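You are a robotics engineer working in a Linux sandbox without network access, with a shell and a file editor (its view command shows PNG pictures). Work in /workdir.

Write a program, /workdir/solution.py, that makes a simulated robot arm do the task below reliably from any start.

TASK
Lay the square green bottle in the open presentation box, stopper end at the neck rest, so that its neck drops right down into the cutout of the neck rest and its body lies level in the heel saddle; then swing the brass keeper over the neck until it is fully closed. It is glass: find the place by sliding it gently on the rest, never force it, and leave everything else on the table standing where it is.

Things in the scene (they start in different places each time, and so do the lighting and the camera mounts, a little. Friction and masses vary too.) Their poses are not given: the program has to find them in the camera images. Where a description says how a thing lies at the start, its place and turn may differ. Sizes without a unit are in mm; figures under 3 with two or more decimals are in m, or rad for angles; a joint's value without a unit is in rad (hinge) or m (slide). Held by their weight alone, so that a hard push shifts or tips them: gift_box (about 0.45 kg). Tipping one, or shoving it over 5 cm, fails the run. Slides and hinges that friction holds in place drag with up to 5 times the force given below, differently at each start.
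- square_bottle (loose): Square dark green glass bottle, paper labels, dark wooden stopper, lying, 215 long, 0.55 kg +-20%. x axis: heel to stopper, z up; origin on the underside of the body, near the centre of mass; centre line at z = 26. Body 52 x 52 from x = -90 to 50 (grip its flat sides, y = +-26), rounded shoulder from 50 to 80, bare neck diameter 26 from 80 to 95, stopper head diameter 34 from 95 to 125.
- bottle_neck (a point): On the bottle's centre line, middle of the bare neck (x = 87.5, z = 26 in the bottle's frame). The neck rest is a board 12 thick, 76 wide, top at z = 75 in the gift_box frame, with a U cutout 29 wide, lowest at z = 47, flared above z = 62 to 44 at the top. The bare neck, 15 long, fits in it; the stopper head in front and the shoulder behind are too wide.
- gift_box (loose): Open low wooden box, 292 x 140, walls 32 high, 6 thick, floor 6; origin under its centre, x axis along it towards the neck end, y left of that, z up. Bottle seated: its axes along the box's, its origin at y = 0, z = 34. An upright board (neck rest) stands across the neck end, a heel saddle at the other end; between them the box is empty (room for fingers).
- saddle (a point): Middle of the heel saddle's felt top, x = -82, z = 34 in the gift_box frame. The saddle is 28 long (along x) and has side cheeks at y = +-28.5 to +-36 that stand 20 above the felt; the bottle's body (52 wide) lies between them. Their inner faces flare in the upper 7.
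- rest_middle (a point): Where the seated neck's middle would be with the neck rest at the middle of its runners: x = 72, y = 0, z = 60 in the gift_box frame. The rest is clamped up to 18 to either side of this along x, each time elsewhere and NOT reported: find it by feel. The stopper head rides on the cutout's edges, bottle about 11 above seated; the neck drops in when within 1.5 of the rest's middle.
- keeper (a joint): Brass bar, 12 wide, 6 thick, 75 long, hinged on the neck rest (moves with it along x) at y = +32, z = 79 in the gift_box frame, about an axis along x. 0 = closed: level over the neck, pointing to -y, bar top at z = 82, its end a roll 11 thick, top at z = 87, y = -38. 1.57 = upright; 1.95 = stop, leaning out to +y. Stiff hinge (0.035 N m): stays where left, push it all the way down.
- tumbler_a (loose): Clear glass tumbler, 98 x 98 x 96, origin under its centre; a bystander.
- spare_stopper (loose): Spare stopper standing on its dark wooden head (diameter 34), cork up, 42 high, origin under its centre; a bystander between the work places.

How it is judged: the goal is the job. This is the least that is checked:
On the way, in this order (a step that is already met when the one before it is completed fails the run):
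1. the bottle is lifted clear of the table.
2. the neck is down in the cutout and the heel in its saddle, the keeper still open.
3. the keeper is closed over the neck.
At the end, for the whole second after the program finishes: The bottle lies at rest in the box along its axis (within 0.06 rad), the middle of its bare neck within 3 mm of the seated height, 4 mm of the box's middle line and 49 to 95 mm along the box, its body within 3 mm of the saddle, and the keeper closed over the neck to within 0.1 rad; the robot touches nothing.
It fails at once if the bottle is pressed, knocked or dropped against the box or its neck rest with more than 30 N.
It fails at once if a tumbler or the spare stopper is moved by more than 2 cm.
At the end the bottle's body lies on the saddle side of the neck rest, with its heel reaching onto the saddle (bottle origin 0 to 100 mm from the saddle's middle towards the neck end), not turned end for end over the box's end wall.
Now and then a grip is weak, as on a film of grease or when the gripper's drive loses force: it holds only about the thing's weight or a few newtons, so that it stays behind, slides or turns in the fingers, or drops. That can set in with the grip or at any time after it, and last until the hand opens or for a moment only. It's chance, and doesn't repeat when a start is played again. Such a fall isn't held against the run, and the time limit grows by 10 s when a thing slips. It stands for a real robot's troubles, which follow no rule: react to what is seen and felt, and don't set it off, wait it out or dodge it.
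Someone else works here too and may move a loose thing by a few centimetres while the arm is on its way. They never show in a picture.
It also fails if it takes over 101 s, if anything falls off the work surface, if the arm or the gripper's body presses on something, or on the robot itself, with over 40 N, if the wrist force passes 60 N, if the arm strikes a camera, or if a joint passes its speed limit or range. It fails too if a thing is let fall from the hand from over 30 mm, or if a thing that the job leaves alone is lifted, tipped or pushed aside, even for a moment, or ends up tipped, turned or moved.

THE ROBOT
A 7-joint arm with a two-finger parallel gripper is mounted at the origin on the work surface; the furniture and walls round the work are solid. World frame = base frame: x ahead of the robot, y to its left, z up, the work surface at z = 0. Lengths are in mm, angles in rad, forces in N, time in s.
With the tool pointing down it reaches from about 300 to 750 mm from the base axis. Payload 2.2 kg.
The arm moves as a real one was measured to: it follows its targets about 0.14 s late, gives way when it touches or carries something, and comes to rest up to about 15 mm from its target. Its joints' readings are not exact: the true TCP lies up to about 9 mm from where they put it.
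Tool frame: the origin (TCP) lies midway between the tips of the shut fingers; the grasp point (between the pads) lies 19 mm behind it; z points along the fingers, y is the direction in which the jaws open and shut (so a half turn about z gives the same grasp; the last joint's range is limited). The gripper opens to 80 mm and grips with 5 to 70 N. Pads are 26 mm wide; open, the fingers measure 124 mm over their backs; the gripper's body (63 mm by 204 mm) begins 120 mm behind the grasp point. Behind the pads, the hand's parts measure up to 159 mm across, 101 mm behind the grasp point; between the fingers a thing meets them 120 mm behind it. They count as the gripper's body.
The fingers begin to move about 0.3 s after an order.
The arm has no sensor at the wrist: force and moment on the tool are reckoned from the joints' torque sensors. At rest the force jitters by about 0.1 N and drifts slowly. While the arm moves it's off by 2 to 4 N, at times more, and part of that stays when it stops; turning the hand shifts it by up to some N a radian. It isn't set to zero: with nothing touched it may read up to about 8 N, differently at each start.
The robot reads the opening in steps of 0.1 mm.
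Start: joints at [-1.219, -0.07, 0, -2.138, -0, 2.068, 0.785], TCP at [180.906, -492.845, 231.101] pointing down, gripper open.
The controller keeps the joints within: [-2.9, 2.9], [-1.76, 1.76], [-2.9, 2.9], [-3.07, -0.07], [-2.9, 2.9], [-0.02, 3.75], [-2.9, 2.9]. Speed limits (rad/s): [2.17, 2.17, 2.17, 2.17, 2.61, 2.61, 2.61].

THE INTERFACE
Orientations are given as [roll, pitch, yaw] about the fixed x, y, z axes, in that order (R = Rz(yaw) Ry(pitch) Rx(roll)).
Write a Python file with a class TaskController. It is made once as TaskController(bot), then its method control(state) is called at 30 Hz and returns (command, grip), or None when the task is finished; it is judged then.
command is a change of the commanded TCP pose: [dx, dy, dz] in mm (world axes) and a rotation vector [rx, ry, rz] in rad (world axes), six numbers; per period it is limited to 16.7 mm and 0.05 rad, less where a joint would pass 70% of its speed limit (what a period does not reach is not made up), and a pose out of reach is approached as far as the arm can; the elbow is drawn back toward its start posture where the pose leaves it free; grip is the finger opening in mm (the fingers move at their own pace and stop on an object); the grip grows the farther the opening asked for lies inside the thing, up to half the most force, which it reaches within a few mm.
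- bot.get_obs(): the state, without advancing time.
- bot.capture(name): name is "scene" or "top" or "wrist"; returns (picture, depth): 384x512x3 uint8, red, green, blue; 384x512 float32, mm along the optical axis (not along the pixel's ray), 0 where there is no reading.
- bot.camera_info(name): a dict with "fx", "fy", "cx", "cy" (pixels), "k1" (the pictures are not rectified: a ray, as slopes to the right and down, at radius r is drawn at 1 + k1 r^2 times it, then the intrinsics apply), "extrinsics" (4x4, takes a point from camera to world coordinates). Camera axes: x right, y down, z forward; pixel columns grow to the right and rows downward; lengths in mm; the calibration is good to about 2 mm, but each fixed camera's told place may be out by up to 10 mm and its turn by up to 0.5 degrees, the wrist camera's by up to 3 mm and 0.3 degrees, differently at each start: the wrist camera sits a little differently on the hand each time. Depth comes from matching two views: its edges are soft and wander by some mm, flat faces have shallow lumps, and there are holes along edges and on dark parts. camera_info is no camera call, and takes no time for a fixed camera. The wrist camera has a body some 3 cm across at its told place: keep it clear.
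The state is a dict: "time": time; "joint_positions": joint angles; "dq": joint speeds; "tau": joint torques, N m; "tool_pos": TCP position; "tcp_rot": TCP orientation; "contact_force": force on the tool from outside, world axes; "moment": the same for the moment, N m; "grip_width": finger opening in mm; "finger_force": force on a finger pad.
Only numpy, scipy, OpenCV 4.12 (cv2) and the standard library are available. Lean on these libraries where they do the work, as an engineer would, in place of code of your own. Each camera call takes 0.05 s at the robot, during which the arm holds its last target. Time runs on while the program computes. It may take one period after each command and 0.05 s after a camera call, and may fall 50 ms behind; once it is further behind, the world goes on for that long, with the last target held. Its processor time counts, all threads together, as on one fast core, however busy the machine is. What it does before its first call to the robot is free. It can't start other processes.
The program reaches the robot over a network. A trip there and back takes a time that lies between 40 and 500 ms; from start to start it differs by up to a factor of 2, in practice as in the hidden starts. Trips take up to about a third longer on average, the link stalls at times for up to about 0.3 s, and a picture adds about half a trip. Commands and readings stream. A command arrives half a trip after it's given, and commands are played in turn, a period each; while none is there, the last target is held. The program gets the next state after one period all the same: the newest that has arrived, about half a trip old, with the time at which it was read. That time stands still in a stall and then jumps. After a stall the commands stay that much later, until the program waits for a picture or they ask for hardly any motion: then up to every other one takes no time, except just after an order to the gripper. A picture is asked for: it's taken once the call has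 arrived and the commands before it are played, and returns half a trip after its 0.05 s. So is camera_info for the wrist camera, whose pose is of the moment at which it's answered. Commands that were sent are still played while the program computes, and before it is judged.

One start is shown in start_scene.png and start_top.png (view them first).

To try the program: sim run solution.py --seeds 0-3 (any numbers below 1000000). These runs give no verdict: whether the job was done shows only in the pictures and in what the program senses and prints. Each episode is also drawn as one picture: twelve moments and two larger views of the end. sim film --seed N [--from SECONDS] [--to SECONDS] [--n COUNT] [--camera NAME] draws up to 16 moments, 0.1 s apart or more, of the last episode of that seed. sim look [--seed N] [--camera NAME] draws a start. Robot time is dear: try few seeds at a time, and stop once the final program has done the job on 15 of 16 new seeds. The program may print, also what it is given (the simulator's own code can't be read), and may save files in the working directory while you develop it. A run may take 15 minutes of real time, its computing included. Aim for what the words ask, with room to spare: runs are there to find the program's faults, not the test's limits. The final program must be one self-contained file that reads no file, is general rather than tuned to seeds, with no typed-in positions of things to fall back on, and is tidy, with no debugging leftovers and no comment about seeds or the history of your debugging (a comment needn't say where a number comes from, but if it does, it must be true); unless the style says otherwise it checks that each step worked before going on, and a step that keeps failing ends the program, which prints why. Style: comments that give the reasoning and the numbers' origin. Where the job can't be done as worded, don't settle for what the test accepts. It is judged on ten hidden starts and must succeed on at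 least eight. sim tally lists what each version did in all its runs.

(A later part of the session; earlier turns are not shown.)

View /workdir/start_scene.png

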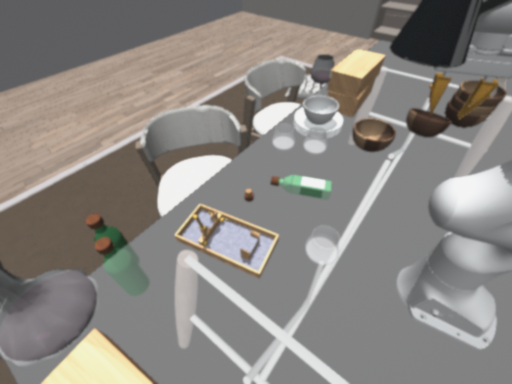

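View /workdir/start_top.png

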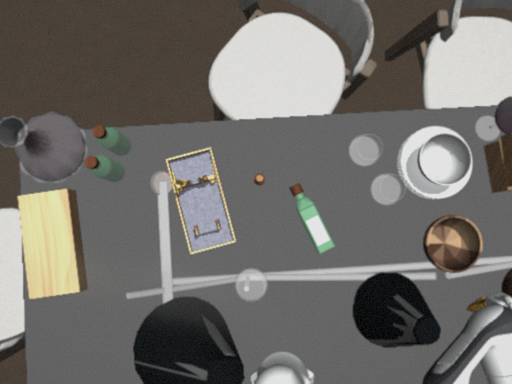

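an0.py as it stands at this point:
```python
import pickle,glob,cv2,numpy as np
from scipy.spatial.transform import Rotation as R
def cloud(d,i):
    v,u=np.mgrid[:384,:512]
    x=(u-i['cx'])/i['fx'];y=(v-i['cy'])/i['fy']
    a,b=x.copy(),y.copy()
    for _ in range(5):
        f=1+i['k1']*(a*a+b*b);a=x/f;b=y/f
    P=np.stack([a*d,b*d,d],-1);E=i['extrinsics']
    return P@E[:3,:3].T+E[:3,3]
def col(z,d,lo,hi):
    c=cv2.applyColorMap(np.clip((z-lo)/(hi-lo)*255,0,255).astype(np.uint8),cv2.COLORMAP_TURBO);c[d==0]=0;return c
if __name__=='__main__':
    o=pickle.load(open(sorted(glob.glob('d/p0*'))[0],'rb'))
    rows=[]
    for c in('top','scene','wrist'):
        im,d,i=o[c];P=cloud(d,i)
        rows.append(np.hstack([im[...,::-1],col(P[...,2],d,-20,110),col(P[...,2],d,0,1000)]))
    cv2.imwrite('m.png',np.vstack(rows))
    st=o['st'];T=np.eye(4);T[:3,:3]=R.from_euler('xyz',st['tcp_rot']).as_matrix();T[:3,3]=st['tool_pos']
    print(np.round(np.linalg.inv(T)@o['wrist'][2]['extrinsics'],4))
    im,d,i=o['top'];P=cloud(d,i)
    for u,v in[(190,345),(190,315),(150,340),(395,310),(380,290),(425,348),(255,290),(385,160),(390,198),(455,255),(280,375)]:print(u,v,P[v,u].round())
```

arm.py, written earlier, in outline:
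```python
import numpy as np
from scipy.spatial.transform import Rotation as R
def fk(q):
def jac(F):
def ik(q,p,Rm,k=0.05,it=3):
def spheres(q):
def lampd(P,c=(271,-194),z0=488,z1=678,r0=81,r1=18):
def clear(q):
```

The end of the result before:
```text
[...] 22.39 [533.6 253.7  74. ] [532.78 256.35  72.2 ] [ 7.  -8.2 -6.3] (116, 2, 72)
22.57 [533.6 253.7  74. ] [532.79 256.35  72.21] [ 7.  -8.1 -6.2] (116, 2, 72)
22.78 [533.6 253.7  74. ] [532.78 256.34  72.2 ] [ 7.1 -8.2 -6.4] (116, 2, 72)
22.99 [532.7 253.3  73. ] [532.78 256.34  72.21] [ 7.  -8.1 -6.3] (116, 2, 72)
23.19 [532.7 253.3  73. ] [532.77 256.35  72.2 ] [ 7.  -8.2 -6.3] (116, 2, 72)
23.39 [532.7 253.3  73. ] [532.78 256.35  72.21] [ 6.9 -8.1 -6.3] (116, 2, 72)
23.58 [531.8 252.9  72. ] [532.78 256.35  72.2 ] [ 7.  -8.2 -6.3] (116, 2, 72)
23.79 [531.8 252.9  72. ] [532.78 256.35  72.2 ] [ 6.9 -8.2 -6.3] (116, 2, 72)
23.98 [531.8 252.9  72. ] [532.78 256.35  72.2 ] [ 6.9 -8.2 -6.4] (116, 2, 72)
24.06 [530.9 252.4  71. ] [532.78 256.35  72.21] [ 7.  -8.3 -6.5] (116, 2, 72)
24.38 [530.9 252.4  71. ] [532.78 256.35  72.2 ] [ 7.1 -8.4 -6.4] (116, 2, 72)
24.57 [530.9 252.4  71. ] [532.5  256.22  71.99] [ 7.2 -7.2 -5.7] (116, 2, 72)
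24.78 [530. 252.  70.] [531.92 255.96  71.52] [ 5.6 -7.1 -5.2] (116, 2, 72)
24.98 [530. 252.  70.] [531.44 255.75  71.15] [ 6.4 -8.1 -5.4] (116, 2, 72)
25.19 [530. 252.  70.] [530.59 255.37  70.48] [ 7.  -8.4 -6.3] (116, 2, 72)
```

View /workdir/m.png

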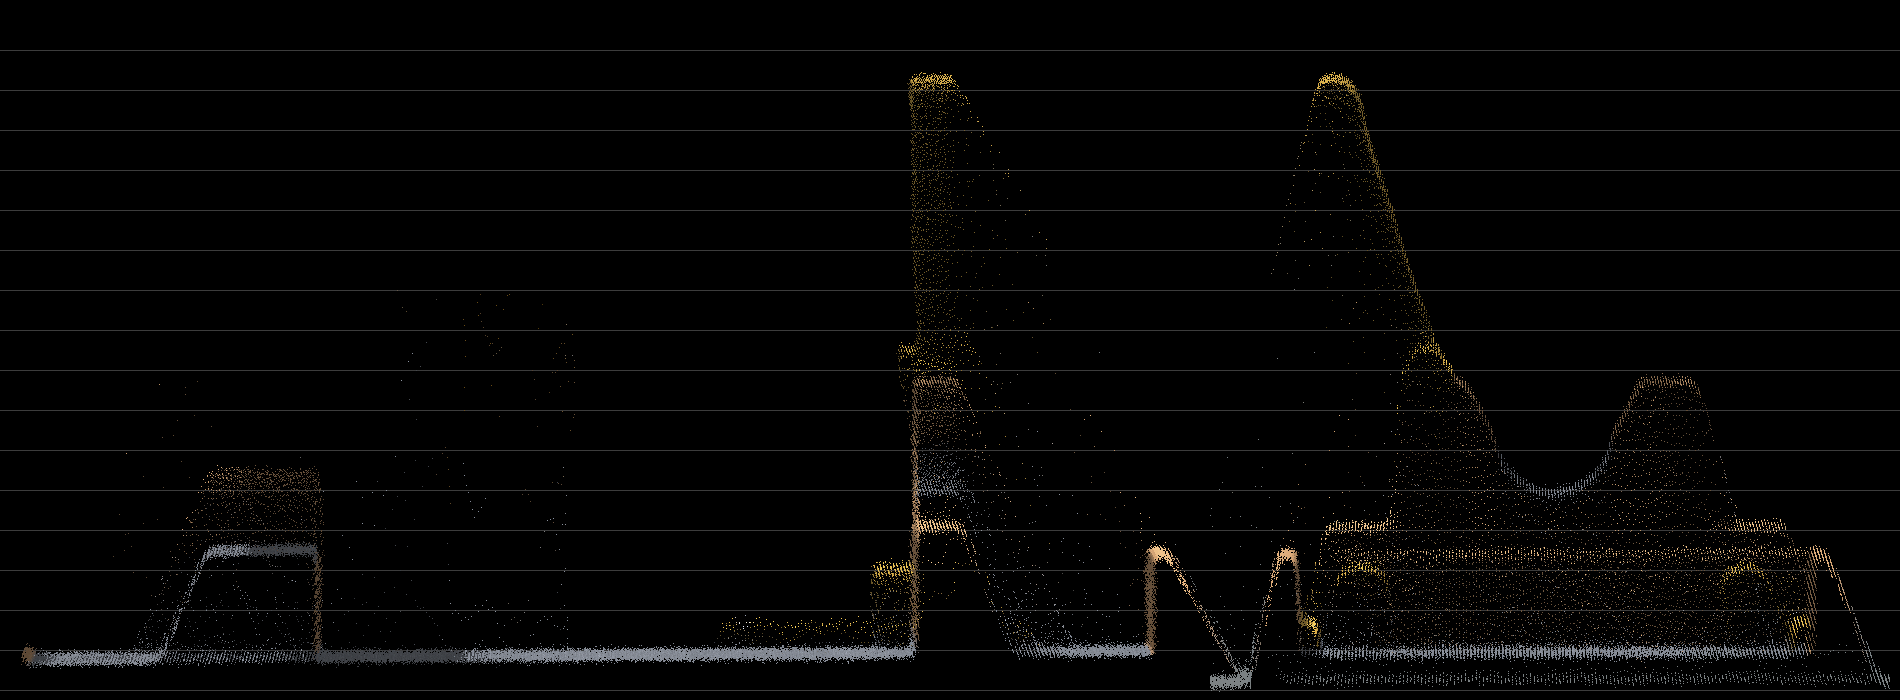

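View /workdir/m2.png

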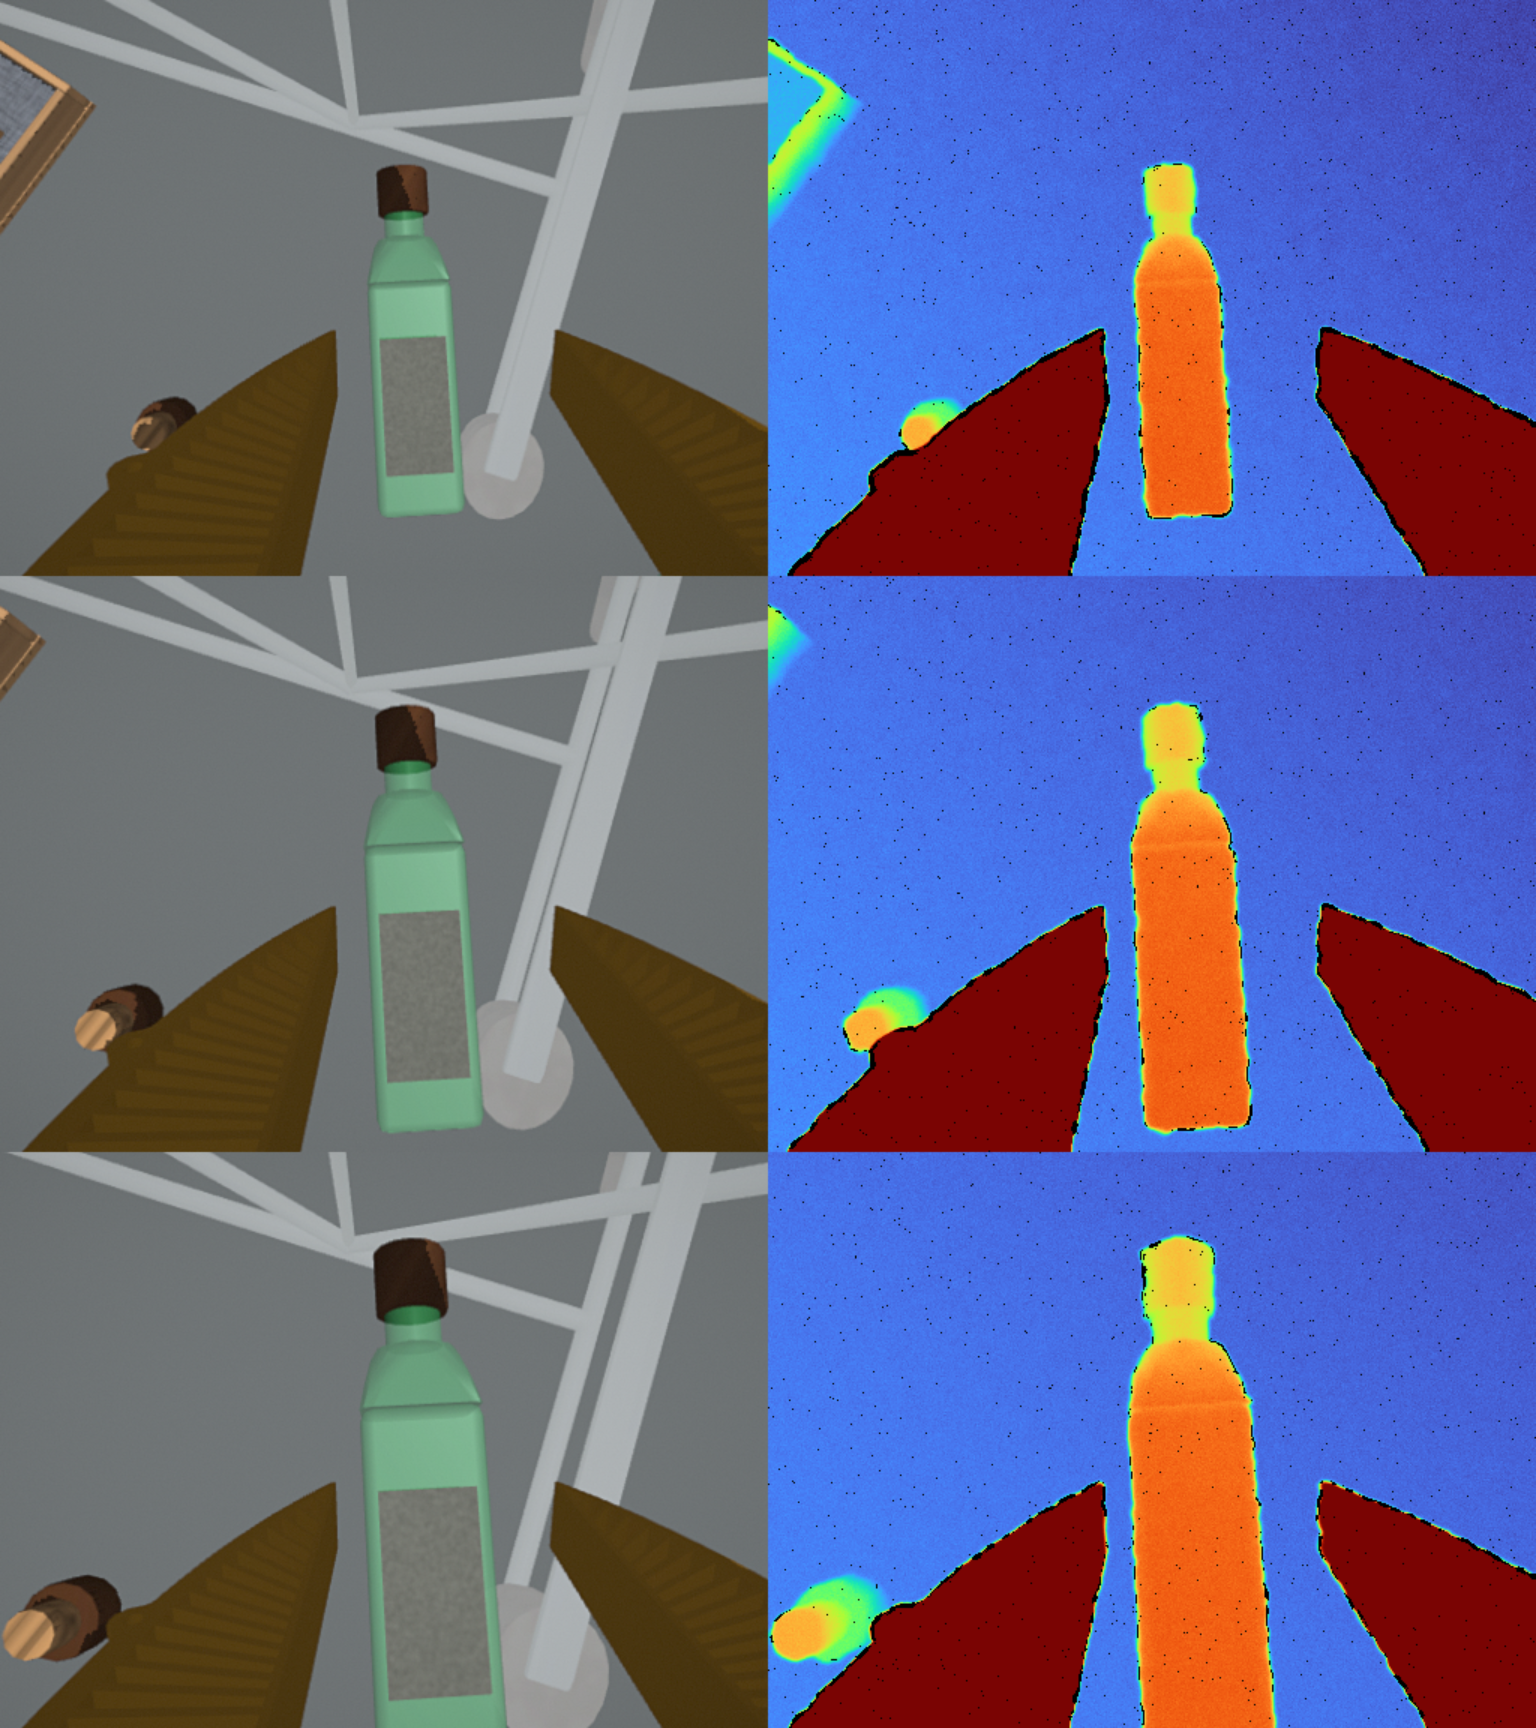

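```bash
cd /workdir; cat > an9.py <<'E'
from an0 import *
from scipy.optimize import least_squares
np.set_printoptions(suppress=True,linewidth=200,precision=1)
l,p=pickle.load(open('d/p2.pkl','rb'))
im,d,i,st=p[2];P=cloud(d,i)[d>0]
def sd(Q):
    q=abs(Q-[-20,0,0])-[67,23,23];b=np.linalg.norm(np.maximum(q,0),axis=1)+np.minimum(q.max(1),0)-3
    q=np.c_[abs(Q[:,0]-110)-15,np.hypot(Q[:,1],Q[:,2])-17];c=np.linalg.norm(np.maximum(q,0),axis=1)+np.minimum(q.max(1),0)
    return np.minimum(b,c)
tf=lambda x,P:(P-x[:3])@R.from_euler('xyz',x[3:]).as_matrix()
x=np.array([530,255,28,0,0,3.53]);Q=tf(x,P);m=(abs(Q[:,1])<30)&(Q[:,2]>-5)&(Q[:,2]<35)&(Q[:,0]<145)
for f in(4,1):x=least_squares(lambda x:sd(tf(x,P[m][::5])),x,loss='cauchy',f_scale=f).x
print(x.round(3));Q=tf(x,P[m])
img=np.zeros((800,1500,3),np.uint8)
for k in range(0,140,10):img[:,50+k*10]=60
for k in range(0,40,10):img[350-k*10]=60
a=Q[(abs(Q[:,1])<2)&(Q[:,0]>0)];img[(350-a[:,2]*10).astype(int),(50+a[:,0]*10).astype(int)]=255
for n,(xx,c) in enumerate([(40,(255,255,255)),(55,(0,0,255)),(62,(0,255,0)),(68,(255,100,0)),(74,(0,255,255)),(78,(255,0,255)),(87,(255,255,0)),(110,(200,200,200))]):
    a=Q[abs(Q[:,0]-xx)<1];img[(750-a[:,2]*10).astype(int).clip(0,799),(400+700*(n%2)+a[:,1]*10).astype(int)]=c
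for k in range(0,40,10):img[750-k*10]=60
cv2.imwrite('m.png',cv2.dilate(img,np.ones((2,2))))
E
python3 an9.py
```

View /workdir/m.png

```text
[529.6 253.   26.8   0.    0.    3.5]
```

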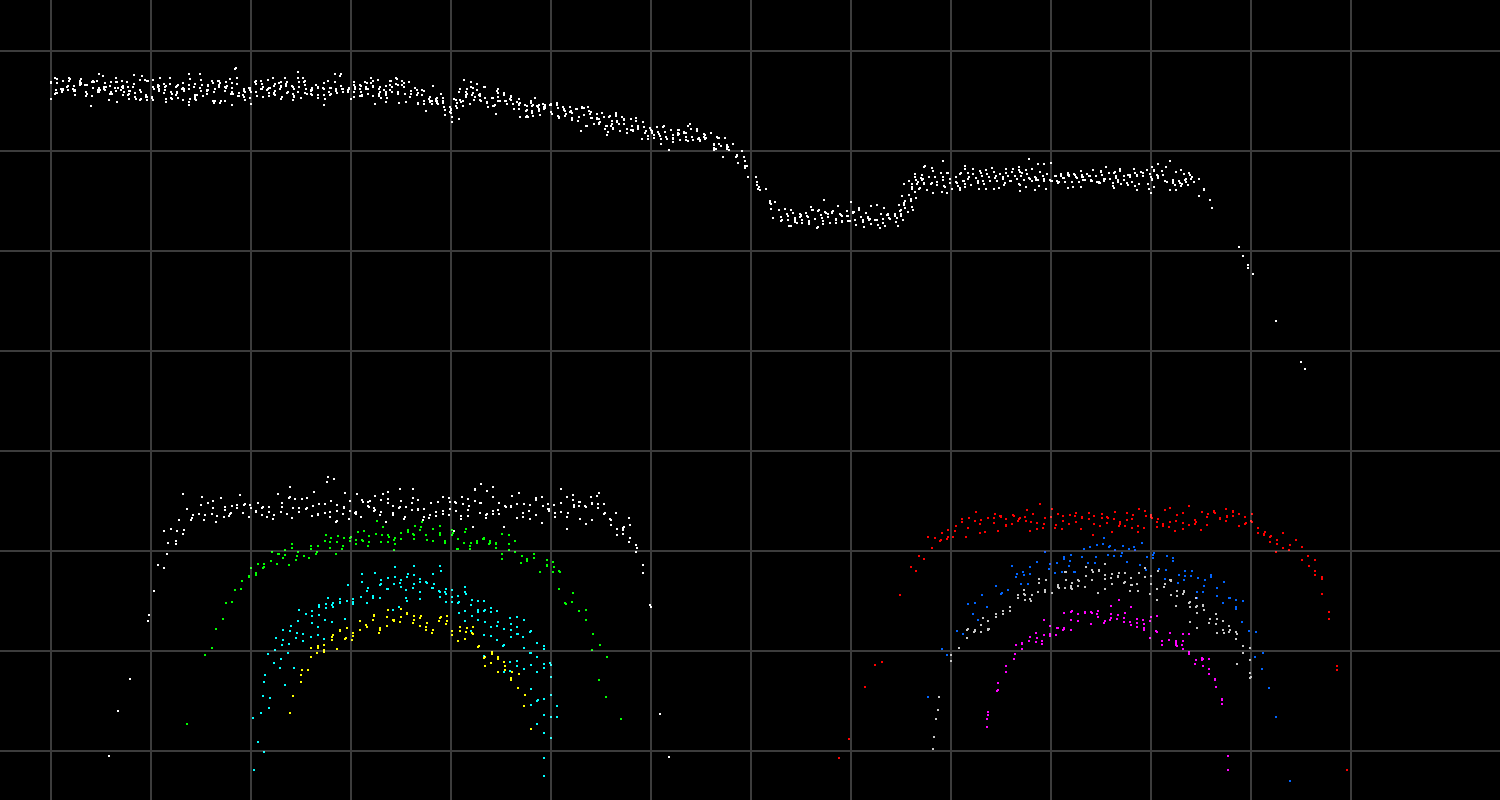

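```bash
cd /workdir; cat > an10.py <<'E'
from arm import *
np.set_printoptions(suppress=True,linewidth=220,precision=2)
Wt=np.array([0,1,1,1,1,1,0])
def solve(x,y,z,yaw,t):
    az=np.arctan2(y,x);q=np.array([az,.3,0,-2.1,0,2.4,.785+az-yaw]);Rm=(R.from_euler('z',yaw)*R.from_euler('y',-t)*R.from_euler('x',np.pi)).as_matrix();p=np.array([x,y,z])
    for _ in range(15):
        F=fk(q);J=jac(F);e=np.r_[(p-F[-1][:3,3])/1000,R.from_matrix(Rm@F[-1][:3,:3].T).as_rotvec()]
        Ji=np.linalg.pinv(J);q=q+np.clip(Ji@e+.5*(np.eye(7)-Ji@J)@(Wt*(Q0-q)),-.4,.4)
    ok=(q>LO+.08).all() and (q<HI-.08).all() and q[3]<-.8 and np.linalg.norm(e)<.003
    return (min(clear(q)[0],clear(q)[2],99) if ok else -99),q
yaws=np.arange(-2.4,4.1,.4)
print('yaw            ',yaws)
for x,y in[(450,-150),(540,-150),(630,-150),(450,-60),(600,-60),(500,60),(450,300),(600,330)]:
    for t in(-.3,0,.25,.5):
        print(x,y,'%5.2f'%t,' '.join('%5d'%min(solve(x,y,z,w,t)[0] for z in(10,70,125)) for w in yaws))
print('box')
for x,y in[(480,-150),(560,-150),(620,-150),(480,-100),(560,-100),(620,-100),(400,330)]:
  for w in(-.3,.2):
    for t in(0,.25,.4,.55):
        print(x,y,w,t,[solve(x+dx,y,z,w,t)[0] for dx,z in((-55,170),(-55,125),(0,80),(0,45),(87,85),(87,135))])
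E
python3 an10.py
```

```text
yaw             [-2.4 -2.  -1.6 -1.2 -0.8 -0.4 -0.   0.4  0.8  1.2  1.6  2.   2.4  2.8  3.2  3.6  4. ]
450 -150 -0.30   -44   -65   -76   -70   -52   -32   -13     1     7     7    -2   -17   -32   -15   -99   -99   -99
450 -150  0.00   -99   -29   -29   -29   -29   -29   -29   -29   -29   -29   -29   -29   -29   -29   -29   -99   -99
450 -150  0.25   -99   -99    -6   -16   -24   -19   -17   -26   -44   -60   -67   -62   -48   -32   -16   -99   -99
450 -150  0.50   -99   -99   -99   -99   -99     3   -53   -34   -72   -90  -104   -85   -68   -43   -13   -99   -99
540 -150 -0.30   -57   -61   -59   -60   -53   -41   -24    -4    14    27    25     9    -3   -19   -99   -99   -99
540 -150  0.00   -99   -15   -15   -15   -15   -15   -15   -15   -15   -15   -15   -15   -15   -15   -15   -99   -99
540 -150  0.25   -99   -99    20     7    -6   -19   -35   -45   -52   -53   -50   -50   -43   -32   -17   -99   -99
540 -150  0.50   -99   -99   -99    27    -8     5   -78   -44   -79   -93  -103   -98   -81   -70   -42   -99   -99
630 -150 -0.30   -60   -71   -82   -81   -69   -63   -53   -34   -12     6    18    21    15    -5   -99   -99   -99
630 -150  0.00   -99   -28   -28   -28   -28   -28   -28   -28   -28   -28   -28   -28   -28   -28   -28   -99   -99
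630 -150  0.25   -99    -1    10    13     9    -5   -24   -41   -54   -65   -73   -76   -72   -64   -48   -99   -99
630 -150  0.50   -99   -99    41    51    25     3   -70   -99   -89   -96  -102   -83   -99   -99   -99   -99   -99
450 -60 -0.30     3    -2   -15   -16    -4    15    34    51    52    55    54    38    16     5   -99   -99   -99
450 -60  0.00   -99    24    24    24    24    24    24    24    24    24    24    24    24    24    24   -99   -99
450 -60  0.25   -99   -99    49    38    23    16    34    18    16     2    -8    -7     3    18    33    46   -99
450 -60  0.50   -99   -99   -99   -99   -99    49     3    10    -5   -40   -57   -44   -24    -5    20    47   -99
600 -60 -0.30    -9   -20   -31   -37   -36   -28   -12     8    28    44    49    50    53    42    18   -99   -99
600 -60  0.00   -99    17    17    17    17    17    17    17    17    17    17    17    17    17    17   -99   -99
600 -60  0.25   -99   -99    48    51    52    42    24     7    -4   -15   -23   -27   -25   -18    -5    12   -99
600 -60  0.50   -99   -99   -99    42    51    37    -1   -82   -31   -55   -73   -79   -65   -44   -15    16   -99
500 60 -0.30   -99    58    57    47    44    43    32    20    11     8    13    28    46    51    54   -99   -99
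500 60  0.00   -99   -99    39    39    39    39    39    39    39    39    39    39    39    39    39    39   -99
500 60  0.25   -99   -99   -99    28    43    52    54    59    59    57    56    53    46    38    28    19   -99
500 60  0.50   -99   -99   -99   -99   -99   -99    45    13    55    42    23     8     5    15    40    34   -99
450 300 -0.30   -99   -99     7    -1     1     6    12    15    15    11     6     1     1     9    19    25   -99
450 300  0.00   -99   -99   -99    -5    -5    -5    -5    -5    -5    -5    -5    -5    -5    -5    -5    -5    -5
450 300  0.25   -99   -99   -99   -99    -1     5    13    19    18    12     3    -2     0     4     7     9     9
450 300  0.50   -99   -99   -99   -99   -99   -99   -99    36    34    26    12     7    15    28    40    47    46
600 330 -0.30   -99   -99    35    44    60    79    99    99    99    89    69    52    39    32    28    27   -99
600 330  0.00   -99   -99   -99    41    41    41    41    41    41    41    41    41    41    41    41    41    41
600 330  0.25   -99   -99   -99    50    39    33    29    28    29    30    35    44    57    72    85    92    87
600 330  0.50   -99   -99   -99   -99    48    32    27    31    33    32    41    58    72   -99   -99   -99   -99
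box
480 -150 -0.3 0 [-37, 2, -7, -19, 2, 9]
480 -150 -0.3 0.25 [-24, -15, 11, -8, -5, 10]
480 -150 -0.3 0.4 [-41, -4, 18, -6, -7, 12]
480 -150 -0.3 0.55 [-99, -99, 14, -6, 2, 1]
480 -150 0.2 0 [-37, 2, -7, -19, 2, 9]
480 -150 0.2 0.25 [-48, -22, 4, -11, -15, -1]
480 -150 0.2 0.4 [-50, -5, 14, -1, -12, 4]
480 -150 0.2 0.55 [-26, 9, 11, -6, -3, 11]
560 -150 -0.3 0 [17, 3, -1, -5, -12, 1]
560 -150 -0.3 0.25 [-2, 23, -6, -15, 11, 17]
560 -150 -0.3 0.4 [5, 21, -8, -16, 3, 9]
560 -150 -0.3 0.55 [-8, 27, 0, -7, 5, 4]
560 -150 0.2 0 [17, 3, -1, -5, -12, 1]
560 -150 0.2 0.25 [-11, 13, -16, -27, -6, 3]
560 -150 0.2 0.4 [-26, 0, -12, -30, -18, -7]
560 -150 0.2 0.55 [-26, 19, -3, -10, -32, -6]
620 -150 -0.3 0 [14, 7, -4, -14, -39, -29]
620 -150 -0.3 0.25 [21, 7, 3, -1, -6, 7]
620 -150 -0.3 0.4 [27, 8, -4, -5, 3, 18]
620 -150 -0.3 0.55 [29, -6, 1, 4, 14, 18]
620 -150 0.2 0 [14, 7, -4, -14, -39, -29]
620 -150 0.2 0.25 [9, -4, -11, -17, -26, -10]
620 -150 0.2 0.4 [15, 1, -22, -37, -29, -9]
620 -150 0.2 0.55 [-6, 9, -20, -99, -53, -14]
480 -100 -0.3 0 [-7, 16, 20, 10, 27, 34]
480 -100 -0.3 0.25 [7, 16, 34, 16, 21, 35]
480 -100 -0.3 0.4 [7, 22, 31, 45, 15, 34]
480 -100 -0.3 0.55 [-99, -99, 60, 40, 51, 13]
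480 -100 0.2 0 [-7, 16, 20, 10, 27, 34]
480 -100 0.2 0.25 [-20, -13, 30, 18, 13, 25]
480 -100 0.2 0.4 [-50, -5, 43, 34, 18, 31]
480 -100 0.2 0.55 [-26, -99, 46, 25, 32, 28]
560 -100 -0.3 0 [43, 30, 24, 20, 7, 20]
560 -100 -0.3 0.25 [20, 47, 20, 12, 32, 41]
560 -100 -0.3 0.4 [31, 51, 13, 17, 28, 33]
560 -100 -0.3 0.55 [34, 55, 51, 42, 43, 25]
560 -100 0.2 0 [43, 30, 24, 20, 7, 20]
560 -100 0.2 0.25 [7, 38, 12, 2, 17, 27]
560 -100 0.2 0.4 [-7, 11, 19, -1, 7, 19]
560 -100 0.2 0.55 [-26, 19, 32, -74, -20, 23]
620 -100 -0.3 0 [39, 32, 16, 7, -20, -11]
620 -100 -0.3 0.25 [45, 32, 28, 24, 13, 26]
620 -100 -0.3 0.4 [47, 30, 22, 25, 26, 38]
620 -100 -0.3 0.55 [47, 4, 44, 49, 45, 43]
620 -100 0.2 0 [39, 32, 16, 7, -20, -11]
620 -100 0.2 0.25 [35, 23, 14, 8, -4, 10]
620 -100 0.2 0.4 [37, 29, 6, -11, -8, 14]
620 -100 0.2 0.55 [5, 35, 2, -76, -34, 7]
400 330 -0.3 0 [21, 22, 14, 27, 24, 1]
400 330 -0.3 0.25 [48, 45, 22, 32, 22, 0]
400 330 -0.3 0.4 [62, 55, 27, 35, 24, 4]
400 330 -0.3 0.55 [73, 62, 34, -99, 26, 9]
400 330 0.2 0 [21, 22, 14, 27, 24, 1]
400 330 0.2 0.25 [64, 60, 28, 36, 22, 2]
400 330 0.2 0.4 [89, 77, 33, 38, 27, 12]
400 330 0.2 0.55 [99, 82, 32, -99, 28, 17]
```

```bash
cd /workdir; cat > an11.py <<'E'
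from arm import *
import pickle
np.set_printoptions(suppress=True,linewidth=220,precision=2)
for f in('p1','p2'):
    l,_=pickle.load(open(f'd/{f}.pkl','rb'))
    r=np.array([st['tau'][0]-np.cross(st['tool_pos']/1000,st['contact_force'])[2]*s-s*st['moment'][2] for st,_,_ in l for s in(1,-1)]).reshape(-1,2)
    print(r.std(0),r.min(0),r.max(0));print(r[::20,1])
E
python3 an11.py
```

```text
[3.95 1.04] [-6.89 -2.48] [17.27  1.62]
[-0.04 -2.24 -1.02 -1.62 -1.48 -1.32  1.04  0.46  0.28 -0.01  0.22  0.34  0.17 -1.41 -1.39 -1.55 -1.64 -1.64 -1.64 -1.57 -1.73 -1.62 -1.54 -1.81 -1.67  0.46  0.6   1.37]
[6.42 1.15] [-6.89 -2.48] [15.47  1.99]
[-0.04 -2.24 -1.02 -1.62 -1.48 -1.32  1.04  0.46  0.28 -0.01  0.22  0.34  0.17  0.71  0.67  0.91 -0.85 -0.53  1.67  1.47  1.59  1.63  1.72  1.83  1.9   1.79  1.87  1.9   1.93  1.85  1.82  1.73  1.77  1.7   1.76  1.75
  1.63]
```

```bash
cd /workdir; python3 - <<'E'
s=open('/workdir/probe1.py').read()
a=s.index("        s.grip=80")
s=s[:a]+'''        def res():
            st=s.st;return st['tau'][0]+np.cross(st['tool_pos']/1000,st['contact_force'])[2]+st['moment'][2]
        for x,z,yaw,t,sg in [(500,160,0,.3,-1),(480,25,0,.3,-1),(480,25,0,0,-1),(560,25,0,0,-1),(640,25,0,0,-1),(630,85,0,.3,-1),(560,45,0,.35,-1),(560,25,-.2,.6,-1),(450,220,0,0,1)]:
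            y=-70 if sg<0 else 0
            yield from s.move(W(x,y,z,yaw,t),1.5 if sg<0 else 2.5)
            while -225<y<250:
                y+=sg*1.2; yield s.to(np.array(W(x,y,z,yaw,t)))
                if res()*sg>3.3: break
            print(x,z,yaw,t,round(y),s.st['tool_pos'].round(),round(res(),1),s.st['dq'].round(3))
            s.pics.append(s.st['joint_positions'])
            yield from s.move(W(x,-70 if sg<0 else y-50,z,yaw,t),1)
        yield from s.wait(.5)
        for c in('top','scene'):
            im,d=s.bot.capture(c);s.pics.append((im,d,s.bot.camera_info(c),s.bot.get_obs()))
'''
s=s.replace(">9:",">18:").replace('p1.pkl','p3.pkl')
open('/workdir/probe3.py','w').write(s)
E
sim run probe3.py --seeds 17; python3 -c "
from arm import *
import pickle
l,p=pickle.load(open('d/p3.pkl','rb'))
for q in p[:-2]:
    P,r,ids=spheres(q);d=lampd(P)-r;i=d.argmin();print(clear(q),i%6,P[i].round(),q.round(2))"
```

```text
seed 17: ran (61.92 s, 0.07 s of it while the program computed)
  peaks (forces smoothed over 0.04 s; joint_speed as a share of its limit): {'wrist_N': 1.24, 'joint_speed': 0.7}
  printed:
    500 160 0 0.3 -191 [ 498. -168.  156.] -3.4 [-0.053  0.056  0.002  0.044  0.046 -0.008 -0.096]
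    480 25 0 0.3 -178 [ 476. -158.   27.] -3.4 [-0.029  0.001  0.03   0.008  0.026  0.001 -0.044]
    480 25 0 0 -160 [ 478. -137.   26.] -3.4 [ 0.     0.    -0.     0.008 -0.001  0.001 -0.023]
    560 25 0 0 -184 [ 558. -161.   26.] -3.7 [-0.     0.01  -0.008  0.032  0.001 -0.02  -0.031]
    640 25 0 0 -132 [ 637. -110.   25.] -3.5 [ 0.002 -0.    -0.008  0.012 -0.001 -0.01  -0.025]
    630 85 0 0.3 -183 [ 625. -166.   85.] -3.5 [-0.007  0.004  0.015  0.031  0.103 -0.02  -0.093]
    560 45 0 0.35 -143 [ 560. -124.   40.] -3.4 [-0.044 -0.     0.051  0.019  0.069 -0.015 -0.083]
    560 25 -0.2 0.6 -146 [ 557. -126.   26.] -3.6 [ 0.001  0.004  0.002  0.012 -0.022  0.003  0.014]
    450 220 0 0 251 [485. 209. 164.] 1.0 [ 0.046  0.044  0.021  0.054  0.    -0.019  0.069]
seed 17 drawn, picture: /workdir/pics/film_6_17.png
1 run
(-2, 9, 133) 0 [ 395. -165.  488.] [-0.16 -0.16 -0.2  -2.55  0.15  2.68  0.3 ]
(-13, 4, 87) 5 [250. -74. 508.] [-0.44  0.13  0.17 -2.64  0.55  3.05 -0.03]
(-14, 4, 77) 5 [287. -80. 523.] [-0.23  0.19 -0.05 -2.42  0.03  2.62  0.49]
(-11, 4, 85) 5 [348. -98. 510.] [-0.25  0.38 -0.03 -2.12  0.01  2.51  0.5 ]
(-7, 3, 95) 1 [247. -86. 559.] [-0.16  0.54 -0.01 -1.85  0.01  2.4   0.62]
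(-12, 4, 81) 5 [328. -93. 528.] [-0.31  0.3   0.04 -2.18  0.15  2.77  0.39]
(-13, 4, 82) 5 [290. -71. 501.] [-0.41  0.24  0.2  -2.48  0.26  3.05  0.31]
(-11, 4, 79) 2 [276. -67. 492.] [-0.27  0.35  0.05 -2.65  0.01  3.59  0.73]
(167, 2, 18) 5 [ 69. -26. 656.] [ 0.39 -0.1   0.06 -2.41 -0.15  2.47  1.38]
```

```bash
cd /workdir; cat > an12.py <<'E'
from an0 import *
from arm import *
from scipy.optimize import least_squares
np.set_printoptions(suppress=True,linewidth=220,precision=3)
logs=[pickle.load(open(f'd/{f}.pkl','rb'))[0] for f in('p1','p2','p3')]
D=[]
for l in logs:
    q=np.array([s['joint_positions'] for s,_,_ in l])[::3];t=np.array([s['time'] for s,_,_ in l])[::3]
    N=[]
    for qq in q:
        n=np.linalg.svd(jac(fk(qq)))[2][-1];N.append(n*np.sign(n[2]))
    N=np.array(N);D.append((q,t,N))
X=[];Y=[]
for q,t,N in D:
    y=(np.diff(q,axis=0)*N[1:]).sum(1);x=N[1:]*(Q0-q[1:])*.1
    for i in range(0,len(y)-20,5):X.append(x[i:i+20].sum(0));Y.append(y[i:i+20].sum())
X=np.array(X);Y=np.array(Y)
for cols in([0,1,2,3,4,5,6],[2],[2,4],[1,2,3,4,5]):
    c=np.linalg.lstsq(X[:,cols],Y,rcond=None)[0];print(cols,c,np.std(Y-X[:,cols]@c),Y.std())
for o in [pickle.load(open(f,'rb'))['top'] for f in sorted(glob.glob('d/p0*'))]+[pickle.load(open('d/p3.pkl','rb'))[1][-2][:3]]:
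    im,d,i=o;A=cloud(d,i)[(d>0)&(im.max(-1)<50)]
    for c in((275,175,695),(271,-194,490)):
        P=A[(np.hypot(A[:,0]-c[0],A[:,1]-c[1])<100)&(A[:,2]>c[2]-30)&(A[:,2]<c[2]+180)]
        r=least_squares(lambda x:np.hypot(P[:,0]-x[0],P[:,1]-x[1])-81+.35*(P[:,2]-x[2]),c,loss='cauchy',f_scale=2);print(r.x,np.percentile(P[:,2],[2,5]))
E
python3 an12.py
```

```text
[0, 1, 2, 3, 4, 5, 6] [-0.006  0.904  0.689 -1.652  0.265 -0.211  0.028] 0.03288547303471486 0.16113915602521228
[2] [0.465] 0.06948130502400957 0.16113915602521228
[2, 4] [0.719 0.437] 0.034586869465801466 0.16113915602521228
[1, 2, 3, 4, 5] [ 0.439  0.685 -0.276  0.47   0.141] 0.0339754744396977 0.16113915602521228
[243.722 155.218 800.115] [733.695 751.649]
[ 276.762 -191.246  491.223] [494.875 511.293]
[221.972 153.282 819.736] [732.84  747.208]
[ 265.192 -185.753  492.24 ] [492.722 509.777]
[220.922 154.316 815.731] [731.369 744.879]
[ 260.726 -190.623  484.472] [493.744 507.151]
```

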